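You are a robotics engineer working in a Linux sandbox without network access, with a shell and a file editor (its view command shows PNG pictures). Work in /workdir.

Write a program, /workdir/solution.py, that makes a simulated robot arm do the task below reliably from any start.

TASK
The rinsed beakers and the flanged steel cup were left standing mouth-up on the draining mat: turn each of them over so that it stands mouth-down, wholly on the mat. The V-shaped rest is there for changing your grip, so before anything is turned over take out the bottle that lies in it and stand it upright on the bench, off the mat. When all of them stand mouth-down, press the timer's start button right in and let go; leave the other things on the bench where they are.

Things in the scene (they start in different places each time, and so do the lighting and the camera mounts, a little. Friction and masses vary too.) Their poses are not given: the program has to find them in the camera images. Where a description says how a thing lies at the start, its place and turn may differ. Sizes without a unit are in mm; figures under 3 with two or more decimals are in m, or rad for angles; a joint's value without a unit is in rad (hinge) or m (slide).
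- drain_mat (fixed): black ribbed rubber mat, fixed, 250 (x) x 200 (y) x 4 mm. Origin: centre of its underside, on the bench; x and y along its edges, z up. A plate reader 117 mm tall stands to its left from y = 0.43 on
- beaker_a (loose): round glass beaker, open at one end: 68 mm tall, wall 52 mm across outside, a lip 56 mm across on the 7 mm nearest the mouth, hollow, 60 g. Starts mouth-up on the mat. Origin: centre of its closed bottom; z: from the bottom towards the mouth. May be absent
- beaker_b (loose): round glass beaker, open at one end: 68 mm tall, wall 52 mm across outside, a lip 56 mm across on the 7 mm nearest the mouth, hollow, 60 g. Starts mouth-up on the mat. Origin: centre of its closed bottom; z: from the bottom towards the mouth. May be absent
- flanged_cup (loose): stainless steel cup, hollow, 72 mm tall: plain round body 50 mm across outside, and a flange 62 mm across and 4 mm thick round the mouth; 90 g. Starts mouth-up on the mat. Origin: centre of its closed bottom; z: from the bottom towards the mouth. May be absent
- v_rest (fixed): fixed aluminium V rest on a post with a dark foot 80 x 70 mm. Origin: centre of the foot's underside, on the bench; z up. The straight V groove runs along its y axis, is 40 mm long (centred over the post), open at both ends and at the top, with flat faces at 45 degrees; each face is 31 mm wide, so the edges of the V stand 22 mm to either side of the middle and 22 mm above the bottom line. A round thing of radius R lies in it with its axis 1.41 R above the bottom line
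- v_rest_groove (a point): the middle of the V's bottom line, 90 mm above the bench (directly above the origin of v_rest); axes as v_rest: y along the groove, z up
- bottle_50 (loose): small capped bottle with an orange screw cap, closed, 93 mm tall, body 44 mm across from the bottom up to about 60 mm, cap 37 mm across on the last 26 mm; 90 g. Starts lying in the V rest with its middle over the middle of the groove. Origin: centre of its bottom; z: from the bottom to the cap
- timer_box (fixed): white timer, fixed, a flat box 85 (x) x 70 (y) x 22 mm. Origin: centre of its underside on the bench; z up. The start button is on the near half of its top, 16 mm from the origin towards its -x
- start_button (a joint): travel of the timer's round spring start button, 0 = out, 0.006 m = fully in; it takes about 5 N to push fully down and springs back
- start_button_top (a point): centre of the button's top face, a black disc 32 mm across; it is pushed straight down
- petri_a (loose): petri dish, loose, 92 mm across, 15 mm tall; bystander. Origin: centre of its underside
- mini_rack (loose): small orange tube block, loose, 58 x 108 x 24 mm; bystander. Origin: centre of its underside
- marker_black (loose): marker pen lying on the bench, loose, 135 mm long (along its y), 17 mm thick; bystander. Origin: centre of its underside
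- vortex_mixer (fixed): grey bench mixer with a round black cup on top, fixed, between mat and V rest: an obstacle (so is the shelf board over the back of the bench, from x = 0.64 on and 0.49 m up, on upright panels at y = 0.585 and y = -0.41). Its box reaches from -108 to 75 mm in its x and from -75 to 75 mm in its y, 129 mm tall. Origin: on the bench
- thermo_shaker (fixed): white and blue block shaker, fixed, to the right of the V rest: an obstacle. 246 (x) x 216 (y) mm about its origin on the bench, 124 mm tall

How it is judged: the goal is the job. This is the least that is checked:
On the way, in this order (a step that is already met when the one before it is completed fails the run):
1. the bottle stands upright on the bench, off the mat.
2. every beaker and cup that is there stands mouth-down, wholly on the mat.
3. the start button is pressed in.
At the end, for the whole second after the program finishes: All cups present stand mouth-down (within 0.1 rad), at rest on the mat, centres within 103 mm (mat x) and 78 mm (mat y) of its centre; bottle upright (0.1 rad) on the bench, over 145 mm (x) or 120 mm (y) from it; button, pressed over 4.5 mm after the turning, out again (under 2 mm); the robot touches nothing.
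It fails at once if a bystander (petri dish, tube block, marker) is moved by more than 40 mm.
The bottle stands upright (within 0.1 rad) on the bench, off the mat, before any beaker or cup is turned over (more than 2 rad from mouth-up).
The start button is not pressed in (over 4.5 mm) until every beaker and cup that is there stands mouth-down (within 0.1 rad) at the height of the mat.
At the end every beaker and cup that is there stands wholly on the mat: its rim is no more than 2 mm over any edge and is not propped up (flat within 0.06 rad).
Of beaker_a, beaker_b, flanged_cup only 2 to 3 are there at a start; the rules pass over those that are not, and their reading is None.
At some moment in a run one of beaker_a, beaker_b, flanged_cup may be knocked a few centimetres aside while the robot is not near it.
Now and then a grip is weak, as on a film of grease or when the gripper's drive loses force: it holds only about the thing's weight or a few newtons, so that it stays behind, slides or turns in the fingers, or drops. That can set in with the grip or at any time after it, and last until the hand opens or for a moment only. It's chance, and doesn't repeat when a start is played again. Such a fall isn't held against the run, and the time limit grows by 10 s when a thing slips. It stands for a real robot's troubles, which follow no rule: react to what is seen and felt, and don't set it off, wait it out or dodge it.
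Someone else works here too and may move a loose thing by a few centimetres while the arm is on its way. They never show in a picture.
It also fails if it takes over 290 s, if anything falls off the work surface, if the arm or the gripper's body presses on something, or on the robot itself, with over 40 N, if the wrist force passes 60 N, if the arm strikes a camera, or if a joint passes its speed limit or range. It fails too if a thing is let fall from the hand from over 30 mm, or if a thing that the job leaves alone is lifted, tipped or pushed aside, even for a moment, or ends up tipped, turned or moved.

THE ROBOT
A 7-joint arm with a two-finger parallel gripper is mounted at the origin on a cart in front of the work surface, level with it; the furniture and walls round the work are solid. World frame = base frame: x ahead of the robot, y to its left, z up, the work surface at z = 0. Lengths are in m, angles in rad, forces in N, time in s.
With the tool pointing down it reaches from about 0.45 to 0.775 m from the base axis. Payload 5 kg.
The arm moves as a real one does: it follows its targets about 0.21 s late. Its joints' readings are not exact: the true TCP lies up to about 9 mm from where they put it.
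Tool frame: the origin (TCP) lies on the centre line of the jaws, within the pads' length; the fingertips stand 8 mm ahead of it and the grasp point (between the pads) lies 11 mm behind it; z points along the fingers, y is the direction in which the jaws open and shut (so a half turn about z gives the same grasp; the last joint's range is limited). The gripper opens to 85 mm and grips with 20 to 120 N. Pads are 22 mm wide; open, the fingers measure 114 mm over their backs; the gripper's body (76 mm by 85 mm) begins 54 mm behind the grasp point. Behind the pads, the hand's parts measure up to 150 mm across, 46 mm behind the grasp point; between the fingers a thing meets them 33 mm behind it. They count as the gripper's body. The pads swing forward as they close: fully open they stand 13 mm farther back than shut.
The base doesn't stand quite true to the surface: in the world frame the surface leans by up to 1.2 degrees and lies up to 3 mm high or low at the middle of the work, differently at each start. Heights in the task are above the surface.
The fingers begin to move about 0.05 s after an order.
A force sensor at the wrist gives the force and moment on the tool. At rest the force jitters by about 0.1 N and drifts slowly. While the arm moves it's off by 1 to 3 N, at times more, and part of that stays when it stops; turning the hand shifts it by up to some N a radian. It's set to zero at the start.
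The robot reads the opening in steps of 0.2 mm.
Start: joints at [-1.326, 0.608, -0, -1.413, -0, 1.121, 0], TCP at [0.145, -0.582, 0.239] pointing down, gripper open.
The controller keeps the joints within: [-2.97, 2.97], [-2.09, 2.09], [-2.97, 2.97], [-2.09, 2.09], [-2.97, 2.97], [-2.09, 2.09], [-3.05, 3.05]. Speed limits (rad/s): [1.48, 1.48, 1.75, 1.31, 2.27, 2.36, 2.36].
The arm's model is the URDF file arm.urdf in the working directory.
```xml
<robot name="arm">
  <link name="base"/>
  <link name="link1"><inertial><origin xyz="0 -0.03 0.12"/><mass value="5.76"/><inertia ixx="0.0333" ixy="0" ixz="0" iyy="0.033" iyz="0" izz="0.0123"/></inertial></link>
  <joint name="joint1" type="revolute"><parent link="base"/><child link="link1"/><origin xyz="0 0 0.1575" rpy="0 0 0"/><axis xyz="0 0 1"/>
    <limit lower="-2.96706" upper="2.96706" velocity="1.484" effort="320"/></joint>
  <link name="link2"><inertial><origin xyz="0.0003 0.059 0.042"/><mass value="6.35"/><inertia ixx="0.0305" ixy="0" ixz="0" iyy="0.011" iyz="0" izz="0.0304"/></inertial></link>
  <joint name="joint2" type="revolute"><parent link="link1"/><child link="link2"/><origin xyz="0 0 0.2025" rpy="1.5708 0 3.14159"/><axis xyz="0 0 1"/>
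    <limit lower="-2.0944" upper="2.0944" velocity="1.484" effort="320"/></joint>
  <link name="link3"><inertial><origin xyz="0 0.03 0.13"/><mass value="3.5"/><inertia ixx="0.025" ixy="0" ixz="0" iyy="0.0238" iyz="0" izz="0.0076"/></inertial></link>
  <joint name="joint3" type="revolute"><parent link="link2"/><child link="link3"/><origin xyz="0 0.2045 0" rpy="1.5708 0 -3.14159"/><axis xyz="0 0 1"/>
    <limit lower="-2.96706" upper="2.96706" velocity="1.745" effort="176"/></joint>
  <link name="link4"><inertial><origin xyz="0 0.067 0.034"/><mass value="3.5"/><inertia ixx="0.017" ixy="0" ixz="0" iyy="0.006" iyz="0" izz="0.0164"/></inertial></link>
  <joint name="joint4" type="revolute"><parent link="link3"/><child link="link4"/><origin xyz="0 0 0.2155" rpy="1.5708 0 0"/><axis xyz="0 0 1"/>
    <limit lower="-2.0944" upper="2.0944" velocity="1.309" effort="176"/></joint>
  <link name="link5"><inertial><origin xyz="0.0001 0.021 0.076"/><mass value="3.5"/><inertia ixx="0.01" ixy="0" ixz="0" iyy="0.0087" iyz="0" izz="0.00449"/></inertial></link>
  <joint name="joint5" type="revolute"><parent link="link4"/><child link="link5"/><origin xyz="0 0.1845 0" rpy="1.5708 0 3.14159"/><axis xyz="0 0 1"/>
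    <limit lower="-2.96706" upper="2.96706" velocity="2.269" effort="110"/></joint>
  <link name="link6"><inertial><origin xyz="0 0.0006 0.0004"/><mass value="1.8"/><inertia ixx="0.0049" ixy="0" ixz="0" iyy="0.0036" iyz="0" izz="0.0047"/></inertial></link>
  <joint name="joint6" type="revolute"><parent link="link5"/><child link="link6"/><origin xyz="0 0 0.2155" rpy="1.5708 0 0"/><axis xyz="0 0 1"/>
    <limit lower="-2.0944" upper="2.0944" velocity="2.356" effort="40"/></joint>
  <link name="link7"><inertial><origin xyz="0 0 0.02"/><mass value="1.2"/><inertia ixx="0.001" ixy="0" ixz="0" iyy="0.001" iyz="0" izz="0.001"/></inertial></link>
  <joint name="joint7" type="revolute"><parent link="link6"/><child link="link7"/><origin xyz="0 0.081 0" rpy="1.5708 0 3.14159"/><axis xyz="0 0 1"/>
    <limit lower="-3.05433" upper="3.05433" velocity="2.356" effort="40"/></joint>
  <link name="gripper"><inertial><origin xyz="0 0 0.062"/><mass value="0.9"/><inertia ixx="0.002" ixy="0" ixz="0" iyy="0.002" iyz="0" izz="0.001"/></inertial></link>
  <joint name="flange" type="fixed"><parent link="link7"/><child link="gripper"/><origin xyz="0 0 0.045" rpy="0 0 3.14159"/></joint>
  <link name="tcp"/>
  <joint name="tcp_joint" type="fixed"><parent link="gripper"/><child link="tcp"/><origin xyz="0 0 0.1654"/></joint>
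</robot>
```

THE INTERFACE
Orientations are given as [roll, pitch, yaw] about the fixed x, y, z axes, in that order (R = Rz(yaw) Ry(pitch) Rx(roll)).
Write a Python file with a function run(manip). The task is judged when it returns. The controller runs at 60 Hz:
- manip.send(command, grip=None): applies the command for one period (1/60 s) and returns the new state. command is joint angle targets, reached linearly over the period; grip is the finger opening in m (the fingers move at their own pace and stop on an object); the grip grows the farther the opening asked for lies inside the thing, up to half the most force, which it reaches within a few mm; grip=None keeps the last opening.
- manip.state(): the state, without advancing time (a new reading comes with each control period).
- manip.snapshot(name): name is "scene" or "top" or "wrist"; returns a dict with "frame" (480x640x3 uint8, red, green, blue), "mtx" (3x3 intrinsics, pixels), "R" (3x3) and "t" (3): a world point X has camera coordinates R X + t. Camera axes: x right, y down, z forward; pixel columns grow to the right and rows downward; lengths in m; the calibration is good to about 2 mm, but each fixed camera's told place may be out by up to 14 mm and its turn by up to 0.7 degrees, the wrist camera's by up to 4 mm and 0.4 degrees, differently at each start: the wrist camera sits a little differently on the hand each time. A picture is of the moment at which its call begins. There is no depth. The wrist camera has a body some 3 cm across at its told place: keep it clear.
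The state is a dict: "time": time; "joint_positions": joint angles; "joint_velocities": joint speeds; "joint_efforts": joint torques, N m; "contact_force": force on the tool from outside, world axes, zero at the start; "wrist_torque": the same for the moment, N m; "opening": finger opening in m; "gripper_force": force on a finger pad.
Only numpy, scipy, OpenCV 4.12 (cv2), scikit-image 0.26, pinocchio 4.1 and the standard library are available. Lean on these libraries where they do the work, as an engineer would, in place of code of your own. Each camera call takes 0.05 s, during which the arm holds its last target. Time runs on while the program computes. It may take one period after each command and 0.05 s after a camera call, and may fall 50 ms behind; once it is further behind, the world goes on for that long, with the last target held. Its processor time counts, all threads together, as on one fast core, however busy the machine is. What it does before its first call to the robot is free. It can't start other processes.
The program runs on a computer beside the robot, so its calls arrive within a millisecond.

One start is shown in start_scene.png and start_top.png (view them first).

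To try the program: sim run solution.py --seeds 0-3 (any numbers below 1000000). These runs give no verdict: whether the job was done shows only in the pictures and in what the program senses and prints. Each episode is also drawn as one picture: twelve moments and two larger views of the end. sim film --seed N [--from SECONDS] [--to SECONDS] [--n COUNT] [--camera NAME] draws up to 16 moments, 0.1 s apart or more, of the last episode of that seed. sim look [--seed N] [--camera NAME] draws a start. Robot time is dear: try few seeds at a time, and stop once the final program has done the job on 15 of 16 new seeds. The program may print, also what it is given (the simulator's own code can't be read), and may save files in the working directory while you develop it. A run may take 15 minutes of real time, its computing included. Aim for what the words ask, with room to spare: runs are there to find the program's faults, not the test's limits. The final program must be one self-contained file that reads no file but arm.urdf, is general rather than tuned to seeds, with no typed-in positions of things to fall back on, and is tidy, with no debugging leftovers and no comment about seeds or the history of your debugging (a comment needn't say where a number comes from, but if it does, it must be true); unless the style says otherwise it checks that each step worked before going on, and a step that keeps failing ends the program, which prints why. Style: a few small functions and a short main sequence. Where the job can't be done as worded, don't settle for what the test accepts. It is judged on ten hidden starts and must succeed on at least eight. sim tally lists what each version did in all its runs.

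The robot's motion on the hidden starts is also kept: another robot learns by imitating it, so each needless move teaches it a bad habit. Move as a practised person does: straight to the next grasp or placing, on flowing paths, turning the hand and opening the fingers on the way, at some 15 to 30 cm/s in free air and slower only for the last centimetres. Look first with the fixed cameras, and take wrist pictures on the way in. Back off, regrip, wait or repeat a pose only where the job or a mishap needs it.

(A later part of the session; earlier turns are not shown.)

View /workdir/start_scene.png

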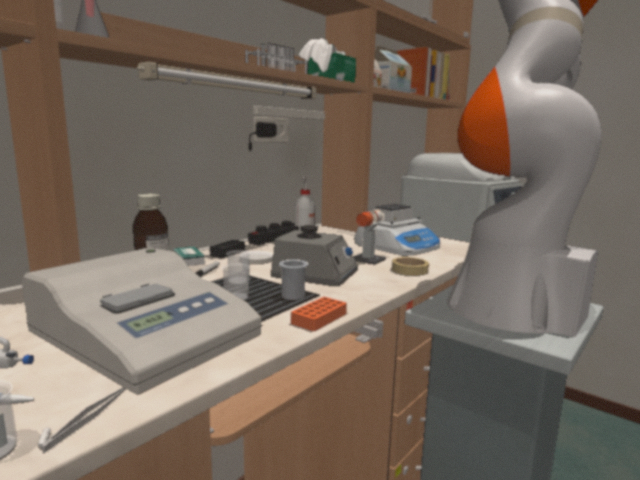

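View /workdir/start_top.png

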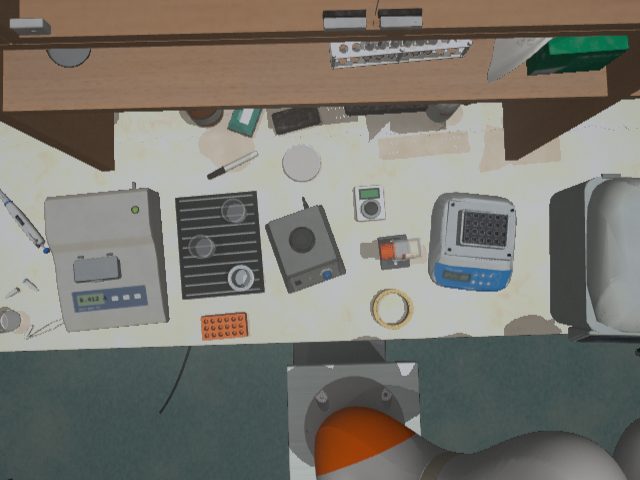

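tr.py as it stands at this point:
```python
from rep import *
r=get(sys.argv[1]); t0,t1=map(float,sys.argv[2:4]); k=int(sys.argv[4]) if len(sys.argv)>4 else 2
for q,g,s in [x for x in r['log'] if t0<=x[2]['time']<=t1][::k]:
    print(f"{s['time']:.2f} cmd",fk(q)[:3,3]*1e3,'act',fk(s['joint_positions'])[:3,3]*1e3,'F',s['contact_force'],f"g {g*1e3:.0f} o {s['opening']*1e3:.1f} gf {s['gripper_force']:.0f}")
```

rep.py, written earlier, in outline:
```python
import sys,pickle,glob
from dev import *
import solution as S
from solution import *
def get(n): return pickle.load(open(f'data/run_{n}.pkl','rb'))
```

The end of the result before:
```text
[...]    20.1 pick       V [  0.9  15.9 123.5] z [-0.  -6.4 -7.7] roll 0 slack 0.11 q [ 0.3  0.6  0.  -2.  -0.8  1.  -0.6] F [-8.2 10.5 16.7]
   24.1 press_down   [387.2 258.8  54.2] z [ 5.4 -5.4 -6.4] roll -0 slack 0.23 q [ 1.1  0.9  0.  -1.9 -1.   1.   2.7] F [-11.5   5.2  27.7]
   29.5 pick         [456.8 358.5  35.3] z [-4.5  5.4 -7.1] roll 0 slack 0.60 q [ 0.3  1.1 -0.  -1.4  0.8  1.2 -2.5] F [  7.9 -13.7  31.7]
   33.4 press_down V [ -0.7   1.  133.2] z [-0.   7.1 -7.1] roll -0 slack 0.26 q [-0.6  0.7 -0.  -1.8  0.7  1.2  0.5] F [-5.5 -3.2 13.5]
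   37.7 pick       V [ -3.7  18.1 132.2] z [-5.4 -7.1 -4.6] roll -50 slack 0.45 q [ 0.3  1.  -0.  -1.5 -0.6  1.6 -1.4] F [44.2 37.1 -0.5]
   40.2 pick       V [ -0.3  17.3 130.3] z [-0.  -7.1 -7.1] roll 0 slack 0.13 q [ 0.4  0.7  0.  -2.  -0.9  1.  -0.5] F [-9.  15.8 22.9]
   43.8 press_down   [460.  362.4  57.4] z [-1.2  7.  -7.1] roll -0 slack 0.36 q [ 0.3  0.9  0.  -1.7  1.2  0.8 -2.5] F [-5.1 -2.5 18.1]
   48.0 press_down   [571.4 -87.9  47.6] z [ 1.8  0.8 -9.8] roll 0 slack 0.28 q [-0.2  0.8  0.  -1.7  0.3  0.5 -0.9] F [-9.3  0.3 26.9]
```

```bash
cd /workdir && python tr.py 6607 44.5 45.8 2 | cut -c1-150; python rep.py 6607 42 50; python rep.py 5675 0 11; python tr.py 3226 37.0 38.2 2 | cut -c1-150
```

View /workdir/o.png

```text
44.51 cmd [543.4 -47.4 114.1] act [541.5 -44.4 128. ] F [-1.3  1.5  0.1] g 0 o 0.0 gf 0
44.54 cmd [544.1 -47.7 109.8] act [541.8 -45.1 126.1] F [-1.7  1.5  0.1] g 0 o 0.0 gf 0
44.58 cmd [544.7 -48.  105.2] act [542.1 -45.6 123.9] F [-1.5  2.1  0.4] g 0 o 0.0 gf 0
44.61 cmd [545.2 -48.3 100.6] act [542.5 -46.1 121.4] F [-1.7  2.5  0.4] g 0 o 0.0 gf 0
44.64 cmd [545.7 -48.5  96. ] act [542.9 -46.5 118.5] F [-1.3  2.6  0.4] g 0 o 0.0 gf 0
44.67 cmd [546.1 -48.7  91.4] act [543.4 -46.9 115.3] F [-0.6  1.8  1.2] g 0 o 0.0 gf 0
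44.71 cmd [546.5 -48.9  86.7] act [543.9 -47.2 111.8] F [-1.3  1.8  0.8] g 0 o 0.0 gf 0
44.74 cmd [546.9 -49.1  82.1] act [544.4 -47.5 108. ] F [-1.8  2.1  0.8] g 0 o 0.0 gf 0
44.77 cmd [547.2 -49.2  77.4] act [544.9 -47.8 104. ] F [-1.1  1.   1.1] g 0 o 0.0 gf 0
44.81 cmd [547.4 -49.3  72.8] act [545.3 -48.1  99.9] F [-1.9  2.2  0.7] g 0 o 0.0 gf 0
44.84 cmd [547.6 -49.4  68.2] act [545.8 -48.3  95.6] F [-2.   1.5  0.6] g 0 o 0.0 gf 0
44.88 cmd [547.8 -49.5  63.7] act [546.1 -48.5  91.2] F [-1.8  2.1  0.4] g 0 o 0.0 gf 0
44.91 cmd [547.9 -49.6  59.7] act [546.5 -48.8  86.8] F [-1.1  1.9 -0.1] g 0 o 0.0 gf 0
44.94 cmd [548.  -49.6  56.2] act [546.8 -48.9  82.3] F [-0.6  2.3  0.1] g 0 o 0.0 gf 0
44.98 cmd [548.  -49.6  53.2] act [547.1 -49.   77.8] F [-0.8  3.3  0.4] g 0 o 0.0 gf 0
45.01 cmd [548.  -49.6  50.6] act [547.3 -49.2  73.5] F [-1.1  2.2 -0.6] g 0 o 0.0 gf 0
45.04 cmd [548.1 -49.6  48.5] act [547.5 -49.3  69.4] F [-1.   1.7 -0.6] g 0 o 0.0 gf 0
45.08 cmd [548.1 -49.6  46.8] act [547.7 -49.4  65.5] F [-1.4  1.9 -0.5] g 0 o 0.0 gf 0
45.11 cmd [548.1 -49.6  45.6] act [547.8 -49.4  61.9] F [-1.4  1.1 -0.6] g 0 o 0.0 gf 0
45.14 cmd [548.1 -49.6  45.2] act [547.8 -49.5  58.7] F [-1.1  1.3  0.3] g 0 o 0.0 gf 0
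45.17 cmd [548.1 -49.6  44.8] act [547.9 -49.5  55.9] F [-1.7  1.8 -0.4] g 0 o 0.0 gf 0
45.21 cmd [548.1 -49.6  44.4] act [547.9 -49.6  53.5] F [-1.6  2.1 -0.5] g 0 o 0.0 gf 0
45.24 cmd [548.1 -49.6  44. ] act [547.9 -49.6  51.5] F [-2.1  1.6  1.7] g 0 o 0.0 gf 1
45.27 cmd [548.1 -49.6  43.6] act [548.  -49.6  49.8] F [-2.7  2.   2.8] g 0 o 0.0 gf 2
45.31 cmd [548.1 -49.6  43.2] act [547.9 -49.6  48.5] F [-2.8  2.3  3.6] g 0 o 0.0 gf 2
45.34 cmd [548.1 -49.6  42.8] act [547.9 -49.6  47.4] F [-3.   2.3  4.4] g 0 o 0.0 gf 2
45.38 cmd [548.  -49.6  46.9] act [548.  -49.6  46.5] F [-6.7  1.8 29.7] g 0 o 0.0 gf 15
45.41 cmd [548.  -49.6  49.1] act [548.1 -49.7  46.1] F [-12.1   2.   48.7] g 0 o 0.0 gf 24
45.44 cmd [548.  -49.6  51.9] act [548.2 -49.7  46.1] F [-12.9   2.3  50. ] g 0 o 0.0 gf 25
45.48 cmd [548.  -49.6  55.3] act [548.1 -49.6  46.4] F [-11.1   2.2  34.5] g 0 o 0.0 gf 17
45.51 cmd [548.  -49.6  59.3] act [548.  -49.6  47.1] F [-5.4  2.4  7.8] g 0 o 0.0 gf 4
45.54 cmd [548.  -49.6  64. ] act [547.9 -49.6  48.1] F [-2.6  1.8  2.4] g 0 o 0.0 gf 2
45.58 cmd [548.  -49.6  69.2] act [547.9 -49.6  49.8] F [-2.   1.8  1.5] g 0 o 0.0 gf 2
45.61 cmd [548.  -49.6  74.1] act [547.9 -49.6  52.1] F [-1.1  2.2  0.3] g 0 o 0.0 gf 1
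45.64 cmd [548.  -49.6  78.6] act [547.9 -49.6  55. ] F [-0.6  2.2 -1.4] g 0 o 0.0 gf 0
45.67 cmd [548.  -49.6  82.6] act [548.  -49.6  58.3] F [-0.7  2.  -1.8] g 0 o 0.0 gf 0
45.71 cmd [548.  -49.6  86.1] act [548.  -49.6  62. ] F [-0.1  2.2 -0.7] g 0 o 0.0 gf 0
45.74 cmd [548.  -49.6  89.2] act [548.  -49.6  65.9] F [-0.5  1.1 -0.9] g 0 o 0.0 gf 0
45.77 cmd [548.  -49.6  91.8] act [548.1 -49.6  69.9] F [-1.3  1.8  0.1] g 0 o 0.0 gf 0
 42.16 put_down out 
 42.16    #22 wrist steel cup 0.61 d [-0.9 -1.6  0.1] rot [0. 0. 0.] at [496.3 358.5  38.1]
 44.29    #23 wrist timer 0.61 d [ 6.3 -3.  -4. ] rot [ 0.  0. -0.] at [564.  -50.6  -5.8]
 44.29    #24 top steel cup 0.78 d [-0.9 -1.1  0. ] rot [0. 0. 0.] at [496.3 359.1  38. ]
 44.29    #24 top beaker 0.65 d [-0.   0.4  0. ] rot [ 0. -0.  0.] at [560.3 256.1  36. ]
 45.38 press_down out True
 45.89    #25 top steel cup 0.78 d [ 0.  -0.1  0. ] rot [0. 0. 0.] at [496.3 359.   38. ]
 45.89    #25 top beaker 0.65 d [1.3 0.  0. ] rot [ 0. -0.  0.] at [561.5 256.1  36. ]
peaks [(np.float64(9.25), [-2.0, 3.0, 14.0]), (np.float64(13.12), [-5.0, 10.0, 31.0]), (np.float64(17.02), [-3.0, -5.0, 18.0]), (np.float64(20.79), [-9.0, 9.0, 15.0]), (np.float64(25.02), [3.0, -0.0, 16.0]), (np.float64(30.25), [-13.0, -16.0, 37.0]), (np.float64(38.16), [-9.0, 15.0, 21.0]), (np.float64(41.94), [-4.0, -3.0, 20.0]), (np.float64(45.42), [-13.0, 2.0, 52.0])]
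  0.00    #0 wrist open pads 0.75 d [ 0.8 -1.9 -4.4] rot [-0.  0. -0.] at [ 146.3 -584.   234.9]
  0.00    #1 top mat 0.76 d [-0.8 -3.3  0. ] rot [ 0.  -0.  -1.1] at [463.8 327.9   0. ]
  0.00    #1 top bottle in the V rest 0.72 d [1.  2.8 0. ] rot [0.  0.  0.3] at [ 457.4 -110.1    0. ]
  0.00    #1 top timer 0.70 d [ 2.3 -2.3  0. ] rot [ 0.  -0.  -1.4] at [603.4  15.    0. ]
  0.00    #1 top mixer 0.77 d [ 0.1 -0.3  0. ] rot [0.  0.  3.2] at [445.1 113.7   0. ]
  0.00    #1 top shaker 0.61 d [1.4 4.6 0. ] rot [ 0.  -0.  -0.9] at [ 450.5 -283.5    0. ]
  0.00    #1 top beaker 0.66 d [-4.6 -3.3  0. ] rot [0. 0. 0.] at [378.4 278.7  40. ]
  0.00    #1 top steel cup 0.69 d [-0.7 -5.1  0. ] rot [0. 0. 0.] at [382.3 277.   40. ]
  0.00    #1 top beaker 0.67 d [-2.9 -2.   0. ] rot [0. 0. 0.] at [472.9 369.2  40. ]
  0.00    #1 top steel cup 0.62 d [-2.8 -4.3  0. ] rot [0. 0. 0.] at [473.  366.8  40. ]
  0.00    #1 top beaker 0.65 d [0.7 5.2 0. ] rot [0. 0. 0.] at [551.5 270.2  40. ]
  0.00    #1 top steel cup 0.60 d [1.1 3.3 0. ] rot [0. 0. 0.] at [551.9 268.2  40. ]
  3.20    #2 wrist V rest 0.66 d [-13.3 -14.6  -1.7] rot [ 0.  -0.  -0.2] at [ 444.2 -124.7   -1.7]
  3.20    #2 wrist bottle 0.68 d [0.4 2.5 2.8] rot [ 0. -0.  0.] at [ 444.6 -122.2  122.3]
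  4.60 pick out 
  7.03 put_down out 
  7.03    #3 wrist bottle 0.42 d [ 1.5 -2.3  2. ] rot [-2.9 -2.5  0.2] at [ 625.9 -145.2  125.5]
  7.03    #3 wrist bottle 0.62 d [ 3.2 -3.7  1.2] rot [-2.3 -2.   0.2] at [ 631.8 -151.4  124.5]
  8.12 check_grip out 0.00013176823828755005
  8.12    #4 wrist bottle 0.64 d [ 0.1 -0.3  0. ] rot [-0.2 -0.3  0. ] at [ 634.5 -161.8  125.4]
  9.74 press_down out True
 10.04 put_down out 
 10.04    #5 wrist bottle 0.65 d [-4.5  1.5  2.9] rot [ 0. -0.  0.] at [ 662.3 -183.    47.8]
peaks [(np.float64(9.78), [-4.0, 2.0, 21.0]), (np.float64(13.83), [-5.0, 4.0, 18.0]), (np.float64(18.65), [-11.0, -7.0, 30.0]), (np.float64(22.49), [-3.0, 8.0, 16.0]), (np.float64(29.75), [-12.0, 2.0, 20.0]), (np.float64(33.8), [-4.0, -4.0, 24.0]), (np.float64(37.56), [1.0, 6.0, 15.0]), (np.float64(41.91), [1.0, -2.0, 15.0]), (np.float64(47.31), [-6.0, -12.0, 29.0]), (np.float64(51.62), [-5.0, -5.0, 20.0]), (np.float64(55.46), [8.0, 9.0, 18.0]), (np.float64(59.48), [-4.0, -7.0, 22.0]), (np.float64(63.36), [-6.0, -3.0, 25.0])]
37.00 cmd [417.6 -43.8 129.6] act [420.6 -39.1 136. ] F [-1.4  0.5 -0.8] g 82 o 82.0 gf 0
37.03 cmd [417.6 -43.8 129.6] act [419.9 -40.2 134.5] F [-1.9  0.4 -0.6] g 82 o 82.0 gf 0
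37.07 cmd [417.6 -43.8 129.6] act [419.4 -41.  133.3] F [-1.7  0.4 -0.4] g 82 o 82.0 gf 0
37.10 cmd [417.6 -43.8 129.6] act [418.9 -41.8 132.4] F [-1.6  0.4 -0.5] g 82 o 82.0 gf 0
37.13 cmd [417.6 -43.8 129.6] act [418.6 -42.3 131.7] F [-1.8  0.7  0.3] g 82 o 82.0 gf 0
37.17 cmd [417.6 -43.8 129.6] act [418.4 -42.7 131.2] F [-1.6  0.1  0.5] g 82 o 82.0 gf 0
37.20 cmd [418.2 -42.8 131. ] act [418.1 -43.  130.8] F [-1.6  0.2  0.7] g 82 o 82.0 gf 0
37.23 cmd [418.2 -42.8 131. ] act [418.  -43.2 130.5] F [-1.4  0.5  0.3] g 32 o 82.0 gf 0
37.27 cmd [418.2 -42.8 131. ] act [417.9 -43.3 130.3] F [-1.7  0.5  0.1] g 32 o 80.6 gf 0
37.30 cmd [418.2 -42.8 131. ] act [418.  -43.3 130.4] F [-1.4  0.8  0.1] g 32 o 76.3 gf 0
37.33 cmd [418.2 -42.8 131. ] act [418.  -43.1 130.4] F [ 7.2  5.2 -3.2] g 32 o 71.8 gf 6
37.37 cmd [418.2 -42.8 131. ] act [419.1 -42.7 129.8] F [ 42.9  20.9 -14.6] g 32 o 67.3 gf 22
37.40 cmd [418.2 -42.8 131. ] act [420.1 -42.  129.5] F [31.  23.6 -6. ] g 32 o 64.5 gf 59
37.43 cmd [418.2 -42.8 131. ] act [420.1 -41.9 129.6] F [ 31.8  20.4 -10.1] g 32 o 64.4 gf 59
37.47 cmd [418.2 -42.8 131. ] act [420.1 -41.8 129.7] F [ 31.1  19.9 -10.6] g 82 o 64.4 gf 60
37.50 cmd [418.2 -42.8 131. ] act [420.1 -41.9 129.6] F [ 18.   -3.9 -23.2] g 82 o 65.7 gf 19
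37.53 cmd [418.2 -42.8 131. ] act [419.2 -42.4 130.1] F [-1.1 -1.  -2.7] g 82 o 70.1 gf 1
37.57 cmd [418.2 -42.8 131. ] act [418.5 -42.7 130.6] F [-2.2 -0.2  0.6] g 82 o 74.7 gf 0
37.60 cmd [418.2 -42.8 131. ] act [418.3 -42.9 130.9] F [-1.7  0.2  0.2] g 82 o 79.1 gf 0
37.63 cmd [418.2 -42.8 131. ] act [418.2 -42.8 130.9] F [-1.3  0.7  0.1] g 82 o 81.7 gf 0
37.67 cmd [418.2 -42.8 131. ] act [418.2 -42.9 130.9] F [-1.4  0.8  0.3] g 82 o 82.0 gf 0
37.75 cmd [419.2 -41.6 132.6] act [418.2 -42.8 130.9] F [-1.4  0.7  0.3] g 82 o 82.0 gf 0
37.78 cmd [420.4 -40.1 134.5] act [418.3 -42.8 131. ] F [-1.6  0.5 -0. ] g 82 o 82.0 gf 0
37.82 cmd [421.9 -38.1 137. ] act [418.3 -42.7 131.1] F [-1.8  0.6 -0.3] g 82 o 82.0 gf 0
37.85 cmd [423.6 -35.9 139.9] act [418.6 -42.3 131.6] F [-1.5  0.2 -0.2] g 82 o 82.0 gf 0
37.88 cmd [425.6 -33.3 143.2] act [419.1 -41.7 132.4] F [-1.8  0.1  0. ] g 82 o 82.0 gf 0
37.92 cmd [427.8 -30.4 147. ] act [419.8 -40.8 133.6] F [-2.1  0.5 -0. ] g 82 o 82.0 gf 0
37.95 cmd [430.4 -27.2 151.2] act [420.7 -39.6 135.2] F [-2.2  0.2 -0.9] g 82 o 82.0 gf 0
37.98 cmd [433.1 -23.6 155.9] act [421.9 -38.1 137.1] F [-2.3 -0.2 -0.8] g 82 o 82.0 gf 0
38.02 cmd [436.2 -19.6 161. ] act [423.4 -36.3 139.6] F [-2.5 -0.3 -0.8] g 82 o 82.0 gf 0
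38.05 cmd [439.5 -15.3 166.5] act [425.2 -34.1 142.4] F [-1.6  0.1 -0.7] g 82 o 82.0 gf 0
38.08 cmd [443.1 -10.8 172.6] act [427.2 -31.5 145.7] F [-1.7 -0.9 -1.1] g 82 o 82.0 gf 0
38.12 cmd [446.5  -6.3 179.6] act [429.5 -28.7 149.4] F [-1.8 -0.4 -0.3] g 82 o 82.0 gf 0
38.15 cmd [449.2  -2.9 187.6] act [432.1 -25.5 153.6] F [-1.6 -0.5 -2.5] g 82 o 82.0 gf 0
38.18 cmd [449.6  -2.5 193.4] act [434.8 -22.  158.1] F [-2.2 -0.1 -1.8] g 82 o 82.0 gf 0
```

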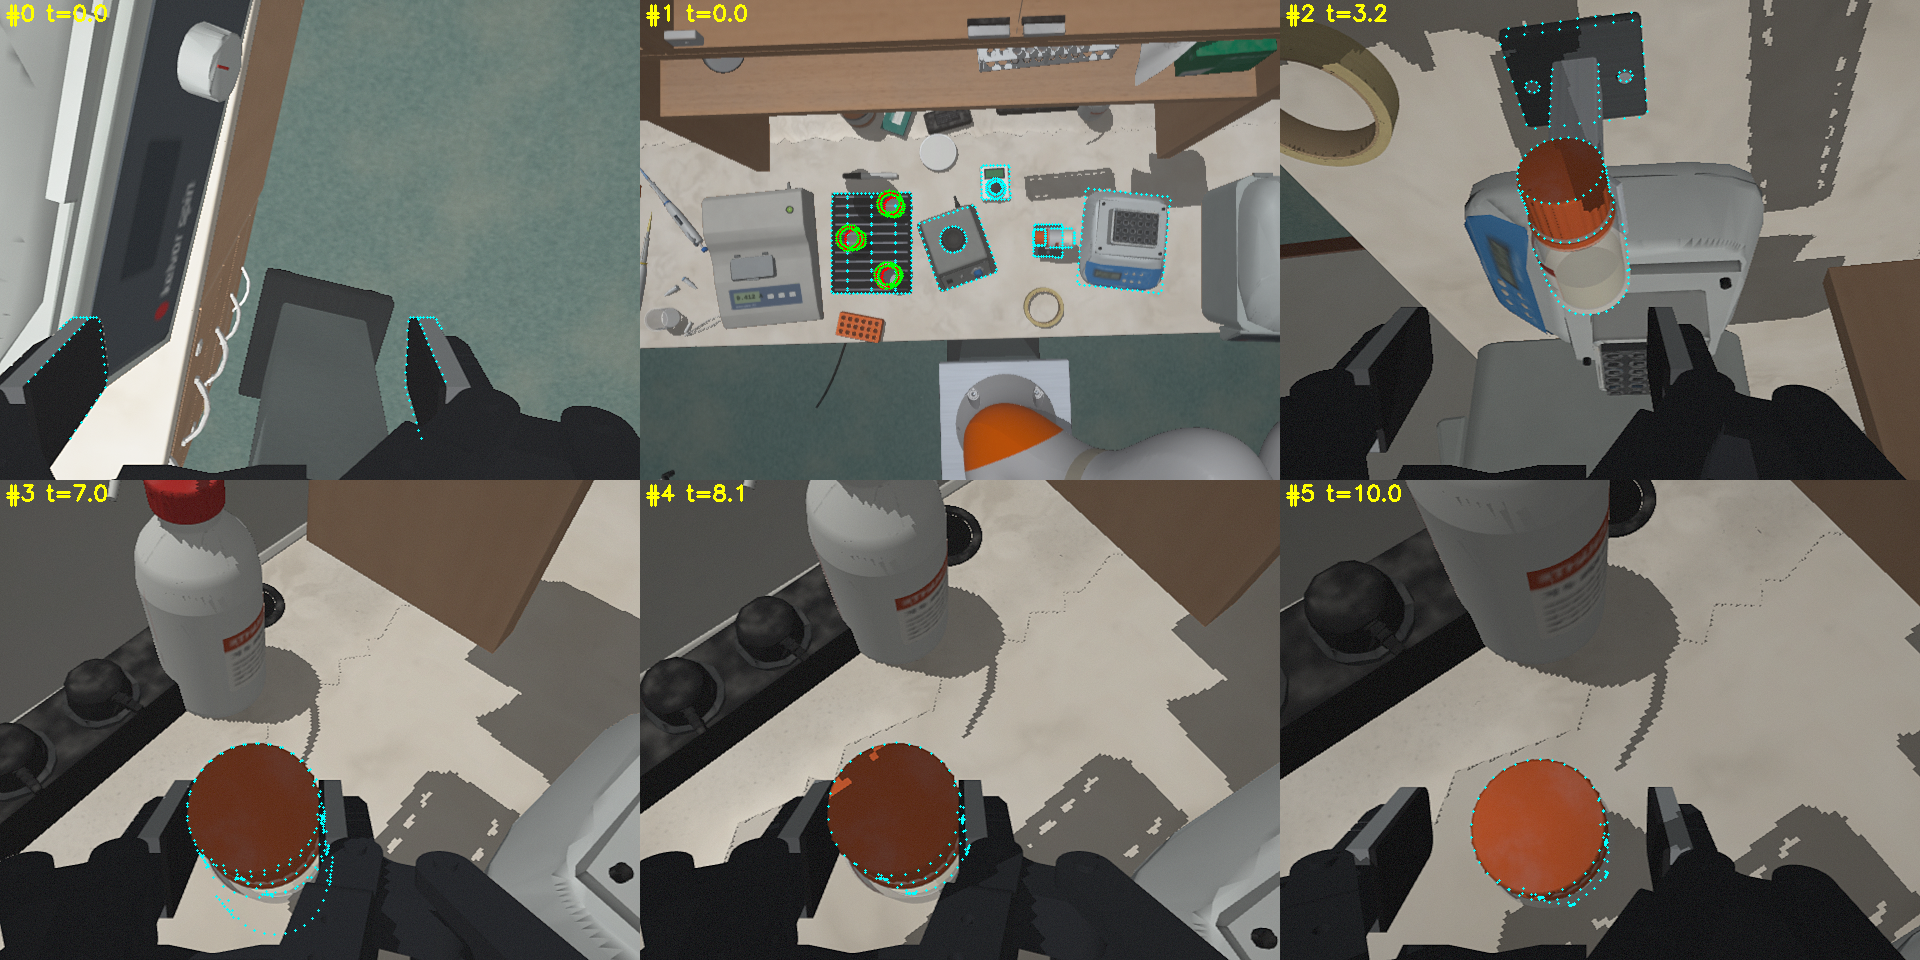

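```bash
cd /workdir && cat > cal5.py <<'EOF'
from rep import *
import copy
ids=[f[9:13] for f in sorted(glob.glob('data/run_*.pkl'))]
ims=[]
for n in ids:
    r=get(n); t=np.array([s['time'] for q,g,s in r['log']])
    W=[f for f in r['fits'] if f['shape']=='empty V']
    T=[f for f in r['fits'] if f['shape']=='timer' and f['t']>1]
    if T:
        te=[e[0] for e in r['ev'] if e[1]=='press_down' and e[2]=='out'][-1]; f=T[-1]
        P=fk(r['log'][np.argmin(abs(t-te))][2]['joint_positions'])
        v=view(r,f); s2,T2=v.fit(TIMER,f['guesses'],spans(.018,.018,.015),2048)
        print(n,'V z %.1f prior %.1f fit %.1f (%.2f) refit %.1f (%.2f) stop-40 %.1f'%(W[-1]['T'][2,3]*1e3,f['guesses'][0][2,3]*1e3,f['T'][2,3]*1e3,f['score'],T2[2,3]*1e3,s2,P[2,3]*1e3-40),(T2-f['guesses'][0])[:3,3]*1e3)
        im=r['shots'][f['shot']][2]['frame'][:,:,::-1].copy(); draw(v,TIMER,f['T'],im); ims.append(im)
sheet(ims,3,'o.png')
for k in(1,1.02,1.04):
  B=copy.deepcopy(BOTTLE); B.rings=[(z,r*(k if z>0 else 1),a,b) for z,r,a,b in B.rings]; B.walls=[(a,b,r*(k if a>0 else 1)) for a,b,r in B.walls]
  print(k)
  for n in ids:
    r=get(n); W=[f for f in r['fits'] if f['shape']=='empty V'][0]['T']; fs=[f for f in r['fits'] if f['shape']=='bottle']
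    f=fs[0]; s,T=view(r,f).fit(B,f['guesses'],spans(.01,.007,.02,axes=f['guesses'][0][:3,:3]),1024)
    o=[f'{s:.2f}',(inv(W)@T)[:3,3]*1e3-[0,0,121.1]]
    f=fs[1]; s,T=view(r,f).fit(B,f['guesses'],f['spans']*1.4,1024); o+=[f'{s:.2f}',(T-f['guesses'][0])[:3,3]*1e3]
    f=fs[-1]; s,T=view(r,f).fit(B,f['guesses'],f['spans'],1024); o+=[f'{s:.2f}',(T-f['guesses'][0])[:3,3]*1e3]
    print(n,*o)
EOF
python cal5.py
```

View /workdir/o.png

```text
2367 V z -1.8 prior -4.7 fit 3.6 (0.66) refit 2.7 (0.66) stop-40 6.9 [-0.8  2.1  7.4]
2804 V z 2.7 prior 4.7 fit 7.2 (0.72) refit 7.2 (0.72) stop-40 9.7 [ 5.2 -0.5  2.5]
3226 V z -2.3 prior -0.9 fit 4.6 (0.68) refit 4.6 (0.68) stop-40 7.6 [-1.8 -2.9  5.5]
5132 V z 5.3 prior 6.4 fit 8.4 (0.71) refit 8.4 (0.71) stop-40 11.0 [1.2 1.3 2.1]
5675 V z -2.0 prior -1.7 fit 2.2 (0.64) refit 2.2 (0.64) stop-40 6.7 [ 1.1 -1.8  3.9]
6607 V z 1.3 prior -1.8 fit -5.8 (0.61) refit -5.8 (0.61) stop-40 6.5 [ 6.3 -3.  -4. ]
8963 V z -2.4 prior 5.5 fit 3.6 (0.74) refit 3.7 (0.74) stop-40 8.0 [-0.1 -0.1 -1.7]
1
2367 0.72 [2.2 1.5 3.9] 0.59 [-0.1 -0.7  1.6] 0.71 [-0.2 -0.5  1.4]
2804 0.68 [1.  4.6 3.4] 0.64 [0.7 0.4 0.3] 0.71 [ 0.7  1.6 -0.6]
3226 0.72 [1.9 2.6 3.5] 0.56 [ 1.2 -1.3 -1. ] 0.60 [-0.6 -0.   4.7]
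5132 0.67 [1.  5.1 3.3] 0.56 [-0.7  0.2  1. ] 0.71 [ 1.2  1.2 -0.9]
5675 0.68 [2.2 3.8 3.1] 0.58 [ 7.5 -7.3 -3.2] 0.64 [-4.5  1.5  3. ]
6607 0.60 [2.9 1.5 1.8] 0.55 [-0.3  0.1  1.1] 0.61 [-0.1  1.1  2.7]
7744 0.67 [-0.4  4.5  3.3] 0.63 [ 0.3 -1.3 -0.9] 0.68 [-2.   0.8 -1.5]
8963 0.74 [0.7 2.9 3.9] 0.58 [ 3.5 -3.3  0.6] 0.72 [-3.8  1.6  4.8]
1.02
2367 0.70 [ 2.1 -0.4  2.3] 0.57 [ 0.9  2.5 -2.7] 0.70 [ 0.1  0.5 -0.9]
2804 0.68 [0.8 1.8 1.3] 0.63 [ 1.   0.6 -2.3] 0.69 [ 0.9  1.7 -1.8]
3226 0.68 [ 1.2 -2.8 -2.5] 0.55 [ 2.  -1.9 -3. ] 0.61 [ 0.4 -0.7  2.7]
5132 0.64 [0.9 2.1 0.8] 0.55 [ 0.  -0.1 -1.1] 0.70 [ 2.   1.  -2.8]
5675 0.68 [1.9 2.  1.6] 0.57 [ 8.1 -7.5 -4.2] 0.61 [-4.   1.6  0.1]
6607 0.60 [ 2.5 -0.8 -1.3] 0.54 [ 0.4 -0.4 -1.1] 0.62 [0.9 0.5 0.3]
7744 0.66 [-0.5 -0.7 -0.8] 0.64 [ 0.5 -1.8 -3.5] 0.70 [-1.6  0.2 -4. ]
8963 0.70 [0.5 1.4 2.5] 0.57 [ 5.3 -4.3 -4.1] 0.69 [-2.9  1.   2.5]
1.04
2367 0.65 [ 1.8 -4.3 -1.2] 0.57 [ 0.   0.6 -3.1] 0.67 [ 0.5  1.6 -3.4]
2804 0.68 [ 0.5 -0.5 -0.2] 0.63 [ 2.3  1.1 -4.8] 0.68 [ 1.8  2.6 -5.2]
3226 0.68 [ 1.1 -3.7 -3.3] 0.54 [ 2.5 -2.4 -4.8] 0.60 [ 1.4 -1.3  0.8]
5132 0.64 [ 0.8 -0.9 -1.9] 0.54 [ 0.9 -1.  -2.5] 0.67 [ 2.4  0.9 -4.2]
5675 0.67 [ 0.3 -3.6 -3.9] 0.55 [ 6.7 -7.6 -3.6] 0.59 [-3.5  1.6 -2.6]
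6607 0.60 [ 2.1 -2.4 -3. ] 0.54 [ 1.5 -1.1 -3.4] 0.62 [ 2.  -0.1 -2.1]
7744 0.67 [-0.6 -1.3 -1. ] 0.64 [ 0.6 -2.3 -5.7] 0.68 [-1.4 -0.4 -6.2]
8963 0.70 [-0.6 -2.7 -3.1] 0.58 [ 4.9 -4.3 -3.9] 0.66 [-2.1  0.6  0.4]
```

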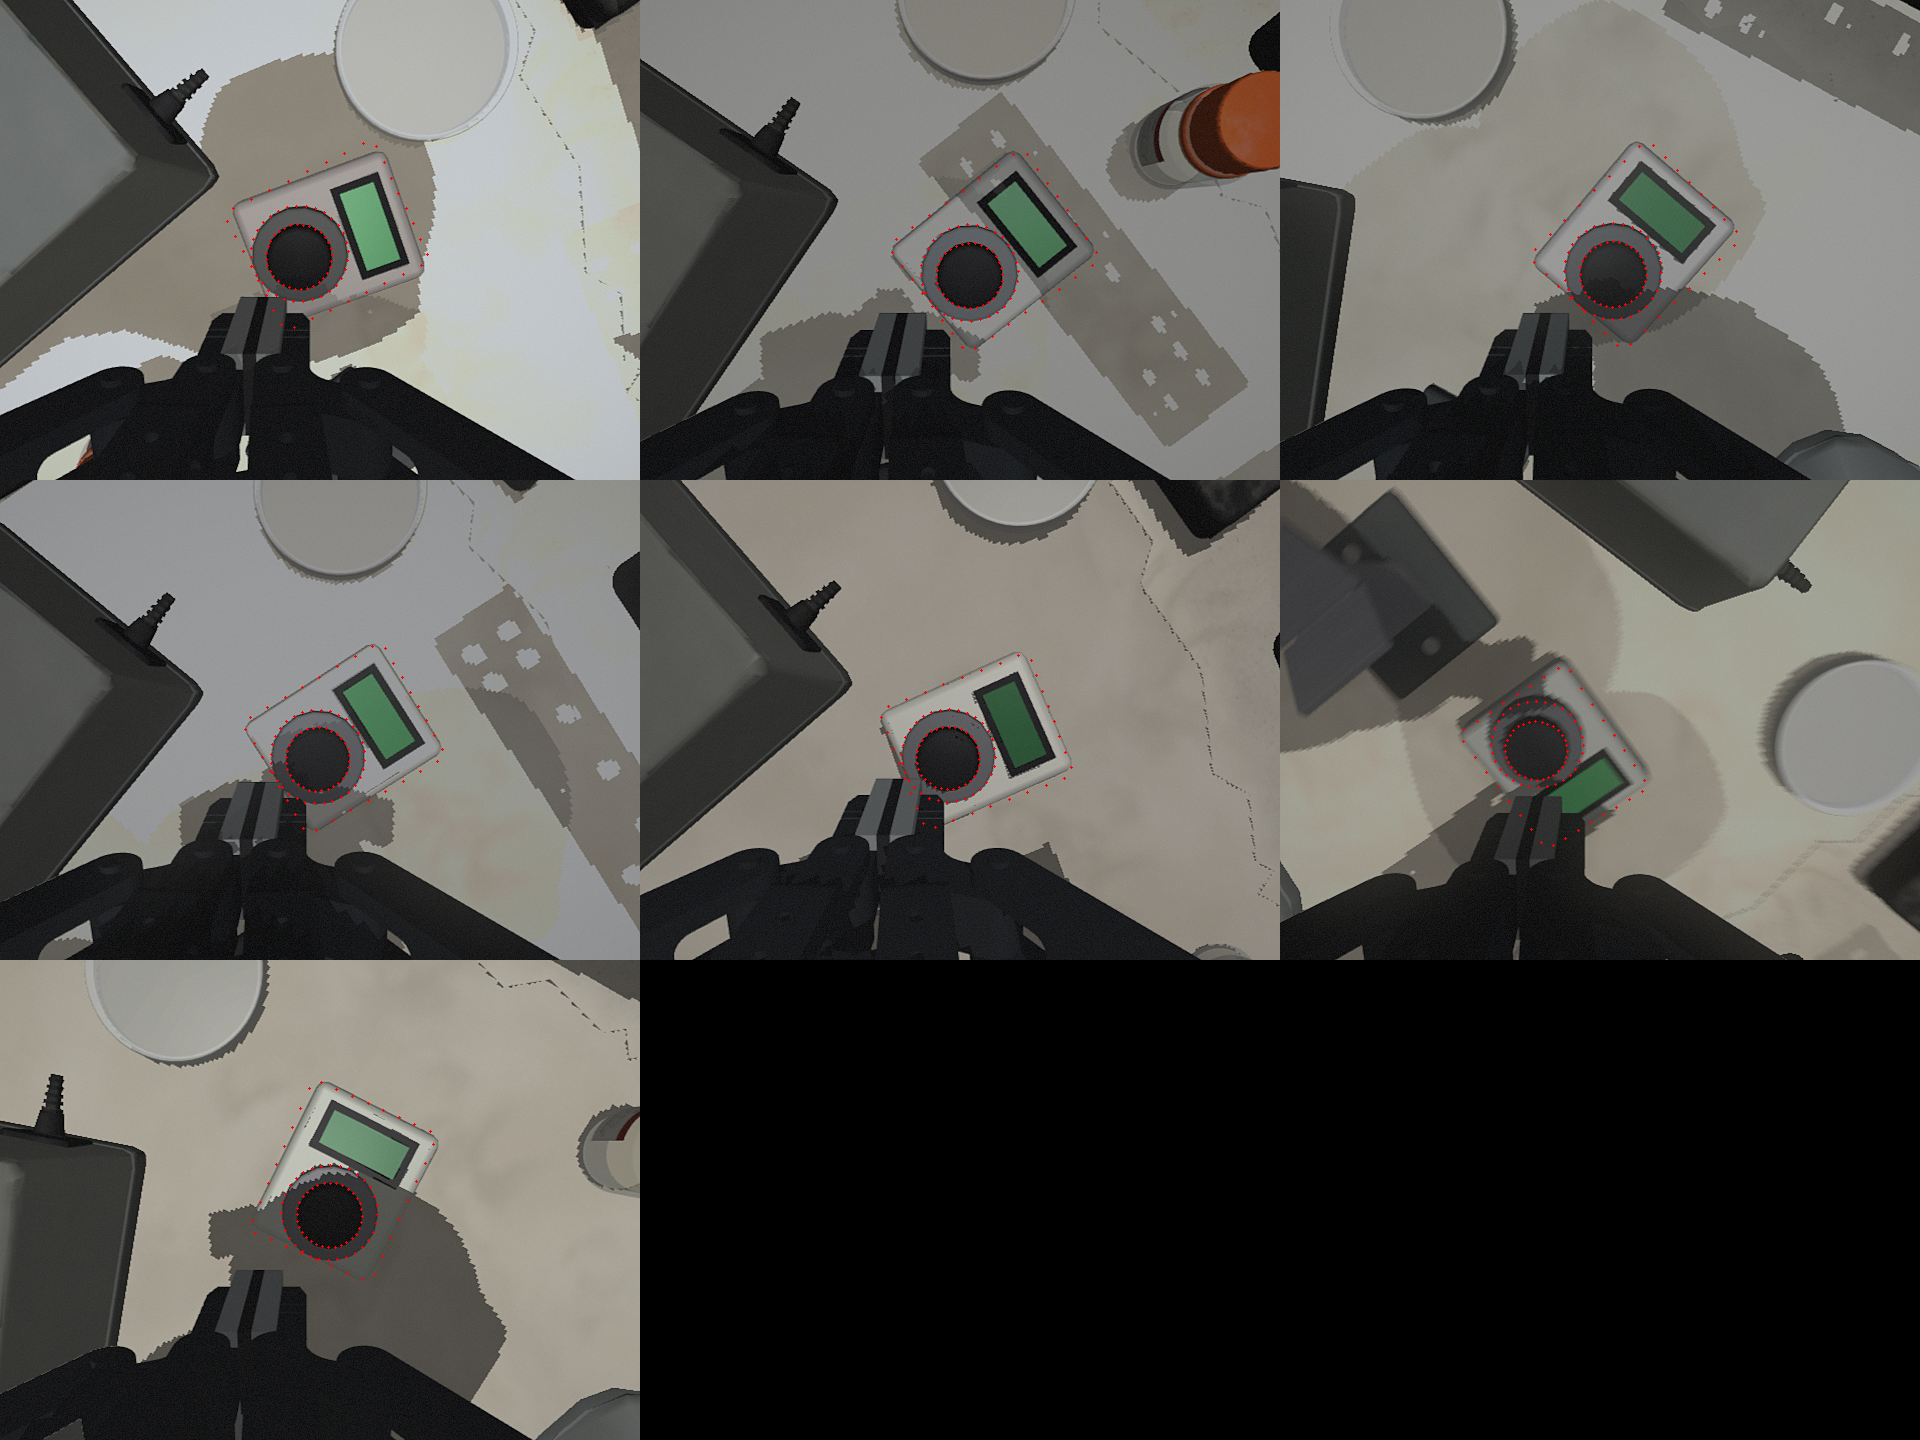

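```bash
cd /workdir && cat > cal6.py <<'EOF'
from rep import *
for n in ['6607','7744','5675','3226']:
    r=get(n); o=[]
    for i,(name,st,d) in enumerate(r['shots'][:-3]):
        if name=='wrist':
            q=np.array(st['joint_positions']); v=np.array(st['joint_velocities']); A=inv(fk(q))@fk(q+v*1e-3)
            o.append(f"#{i}:{norm(pin.log3(A[:3,:3]))*1e3:.2f}/{norm(A[:3,3])*1e3:.2f}/{abs(v).max():.2f}")
    print(n,*o)
    t=np.array([s['time'] for q,g,s in r['log']]); d=np.diff(t); print('  gaps',[(round(a,1),round(b,2)) for a,b in zip(t[:-1][d>.12].tolist(),d[d>.12].tolist())])
EOF
python cal6.py
```

```text
6607 #0:0.00/0.00/0.00 #2:0.85/0.17/0.40 #3:0.41/0.13/0.85 #4:0.01/0.00/0.00 #5:0.17/0.16/0.43 #7:0.50/0.16/0.50 #8:0.00/0.00/0.00 #10:1.74/0.06/0.75 #11:0.08/0.01/0.03 #12:0.31/0.17/0.57 #13:0.00/0.00/0.00 #14:0.30/0.06/0.97 #16:1.03/0.16/0.89 #17:0.00/0.00/0.01 #19:1.75/0.06/0.75 #20:0.06/0.02/0.05 #21:0.37/0.17/0.67 #22:0.00/0.00/0.00 #23:0.36/0.17/0.34
  gaps [(7.2, 0.17), (11.8, 0.17), (17.3, 0.18), (28.9, 0.19), (33.0, 0.19), (34.6, 0.17)]
7744 #0:0.00/0.00/0.00 #2:0.34/0.18/0.27 #3:0.72/0.09/0.95 #4:0.00/0.00/0.01 #5:0.82/0.15/0.57 #7:0.46/0.17/0.45 #8:0.01/0.00/0.01 #10:1.04/0.12/0.62 #11:1.13/0.07/0.79 #12:0.45/0.15/0.81 #13:0.01/0.00/0.01 #14:0.92/0.06/1.02 #16:1.17/0.15/0.88
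  gaps [(11.6, 0.2), (17.1, 0.18), (29.8, 0.17), (35.5, 0.17)]
5675 #0:0.01/0.00/0.00 #2:0.86/0.17/0.37 #3:0.47/0.14/0.87 #4:0.38/0.05/0.77 #5:0.00/0.00/0.01 #6:0.13/0.17/0.30 #8:0.43/0.17/0.40 #9:0.00/0.00/0.00 #11:1.75/0.09/0.82 #12:0.06/0.02/0.05 #13:0.29/0.17/0.60 #14:0.00/0.00/0.01 #15:0.24/0.14/0.32 #17:0.41/0.17/0.48 #18:0.00/0.00/0.01 #20:1.81/0.11/0.76 #21:0.05/0.01/0.03 #22:0.54/0.15/0.86 #23:0.01/0.00/0.01 #24:0.38/0.07/0.99 #26:0.96/0.16/0.79 #27:0.00/0.00/0.00 #29:1.79/0.06/0.85 #30:0.06/0.01/0.04 #31:0.36/0.17/0.68 #32:0.00/0.00/0.01 #33:0.36/0.17/0.33
  gaps [(7.0, 0.19), (12.4, 0.21), (18.9, 0.18), (28.4, 0.21), (34.0, 0.19), (45.9, 0.2), (51.9, 0.18)]
3226 #0:0.01/0.00/0.00 #2:0.84/0.17/0.39 #3:0.43/0.17/0.66 #4:0.00/0.00/0.00 #5:0.29/0.16/0.26 #7:0.55/0.16/0.58 #8:0.00/0.00/0.01 #10:1.76/0.06/0.77 #11:0.08/0.02/0.06 #12:0.56/0.15/0.90 #13:0.00/0.00/0.00 #14:0.87/0.06/1.04 #16:1.10/0.16/0.84 #17:0.01/0.00/0.00 #19:1.70/0.06/0.79 #20:0.56/0.06/0.60 #21:0.31/0.17/0.58 #22:0.00/0.00/0.01 #23:0.49/0.16/0.45
  gaps [(11.0, 0.19), (22.7, 0.19), (28.1, 0.18), (32.2, 0.17)]
```

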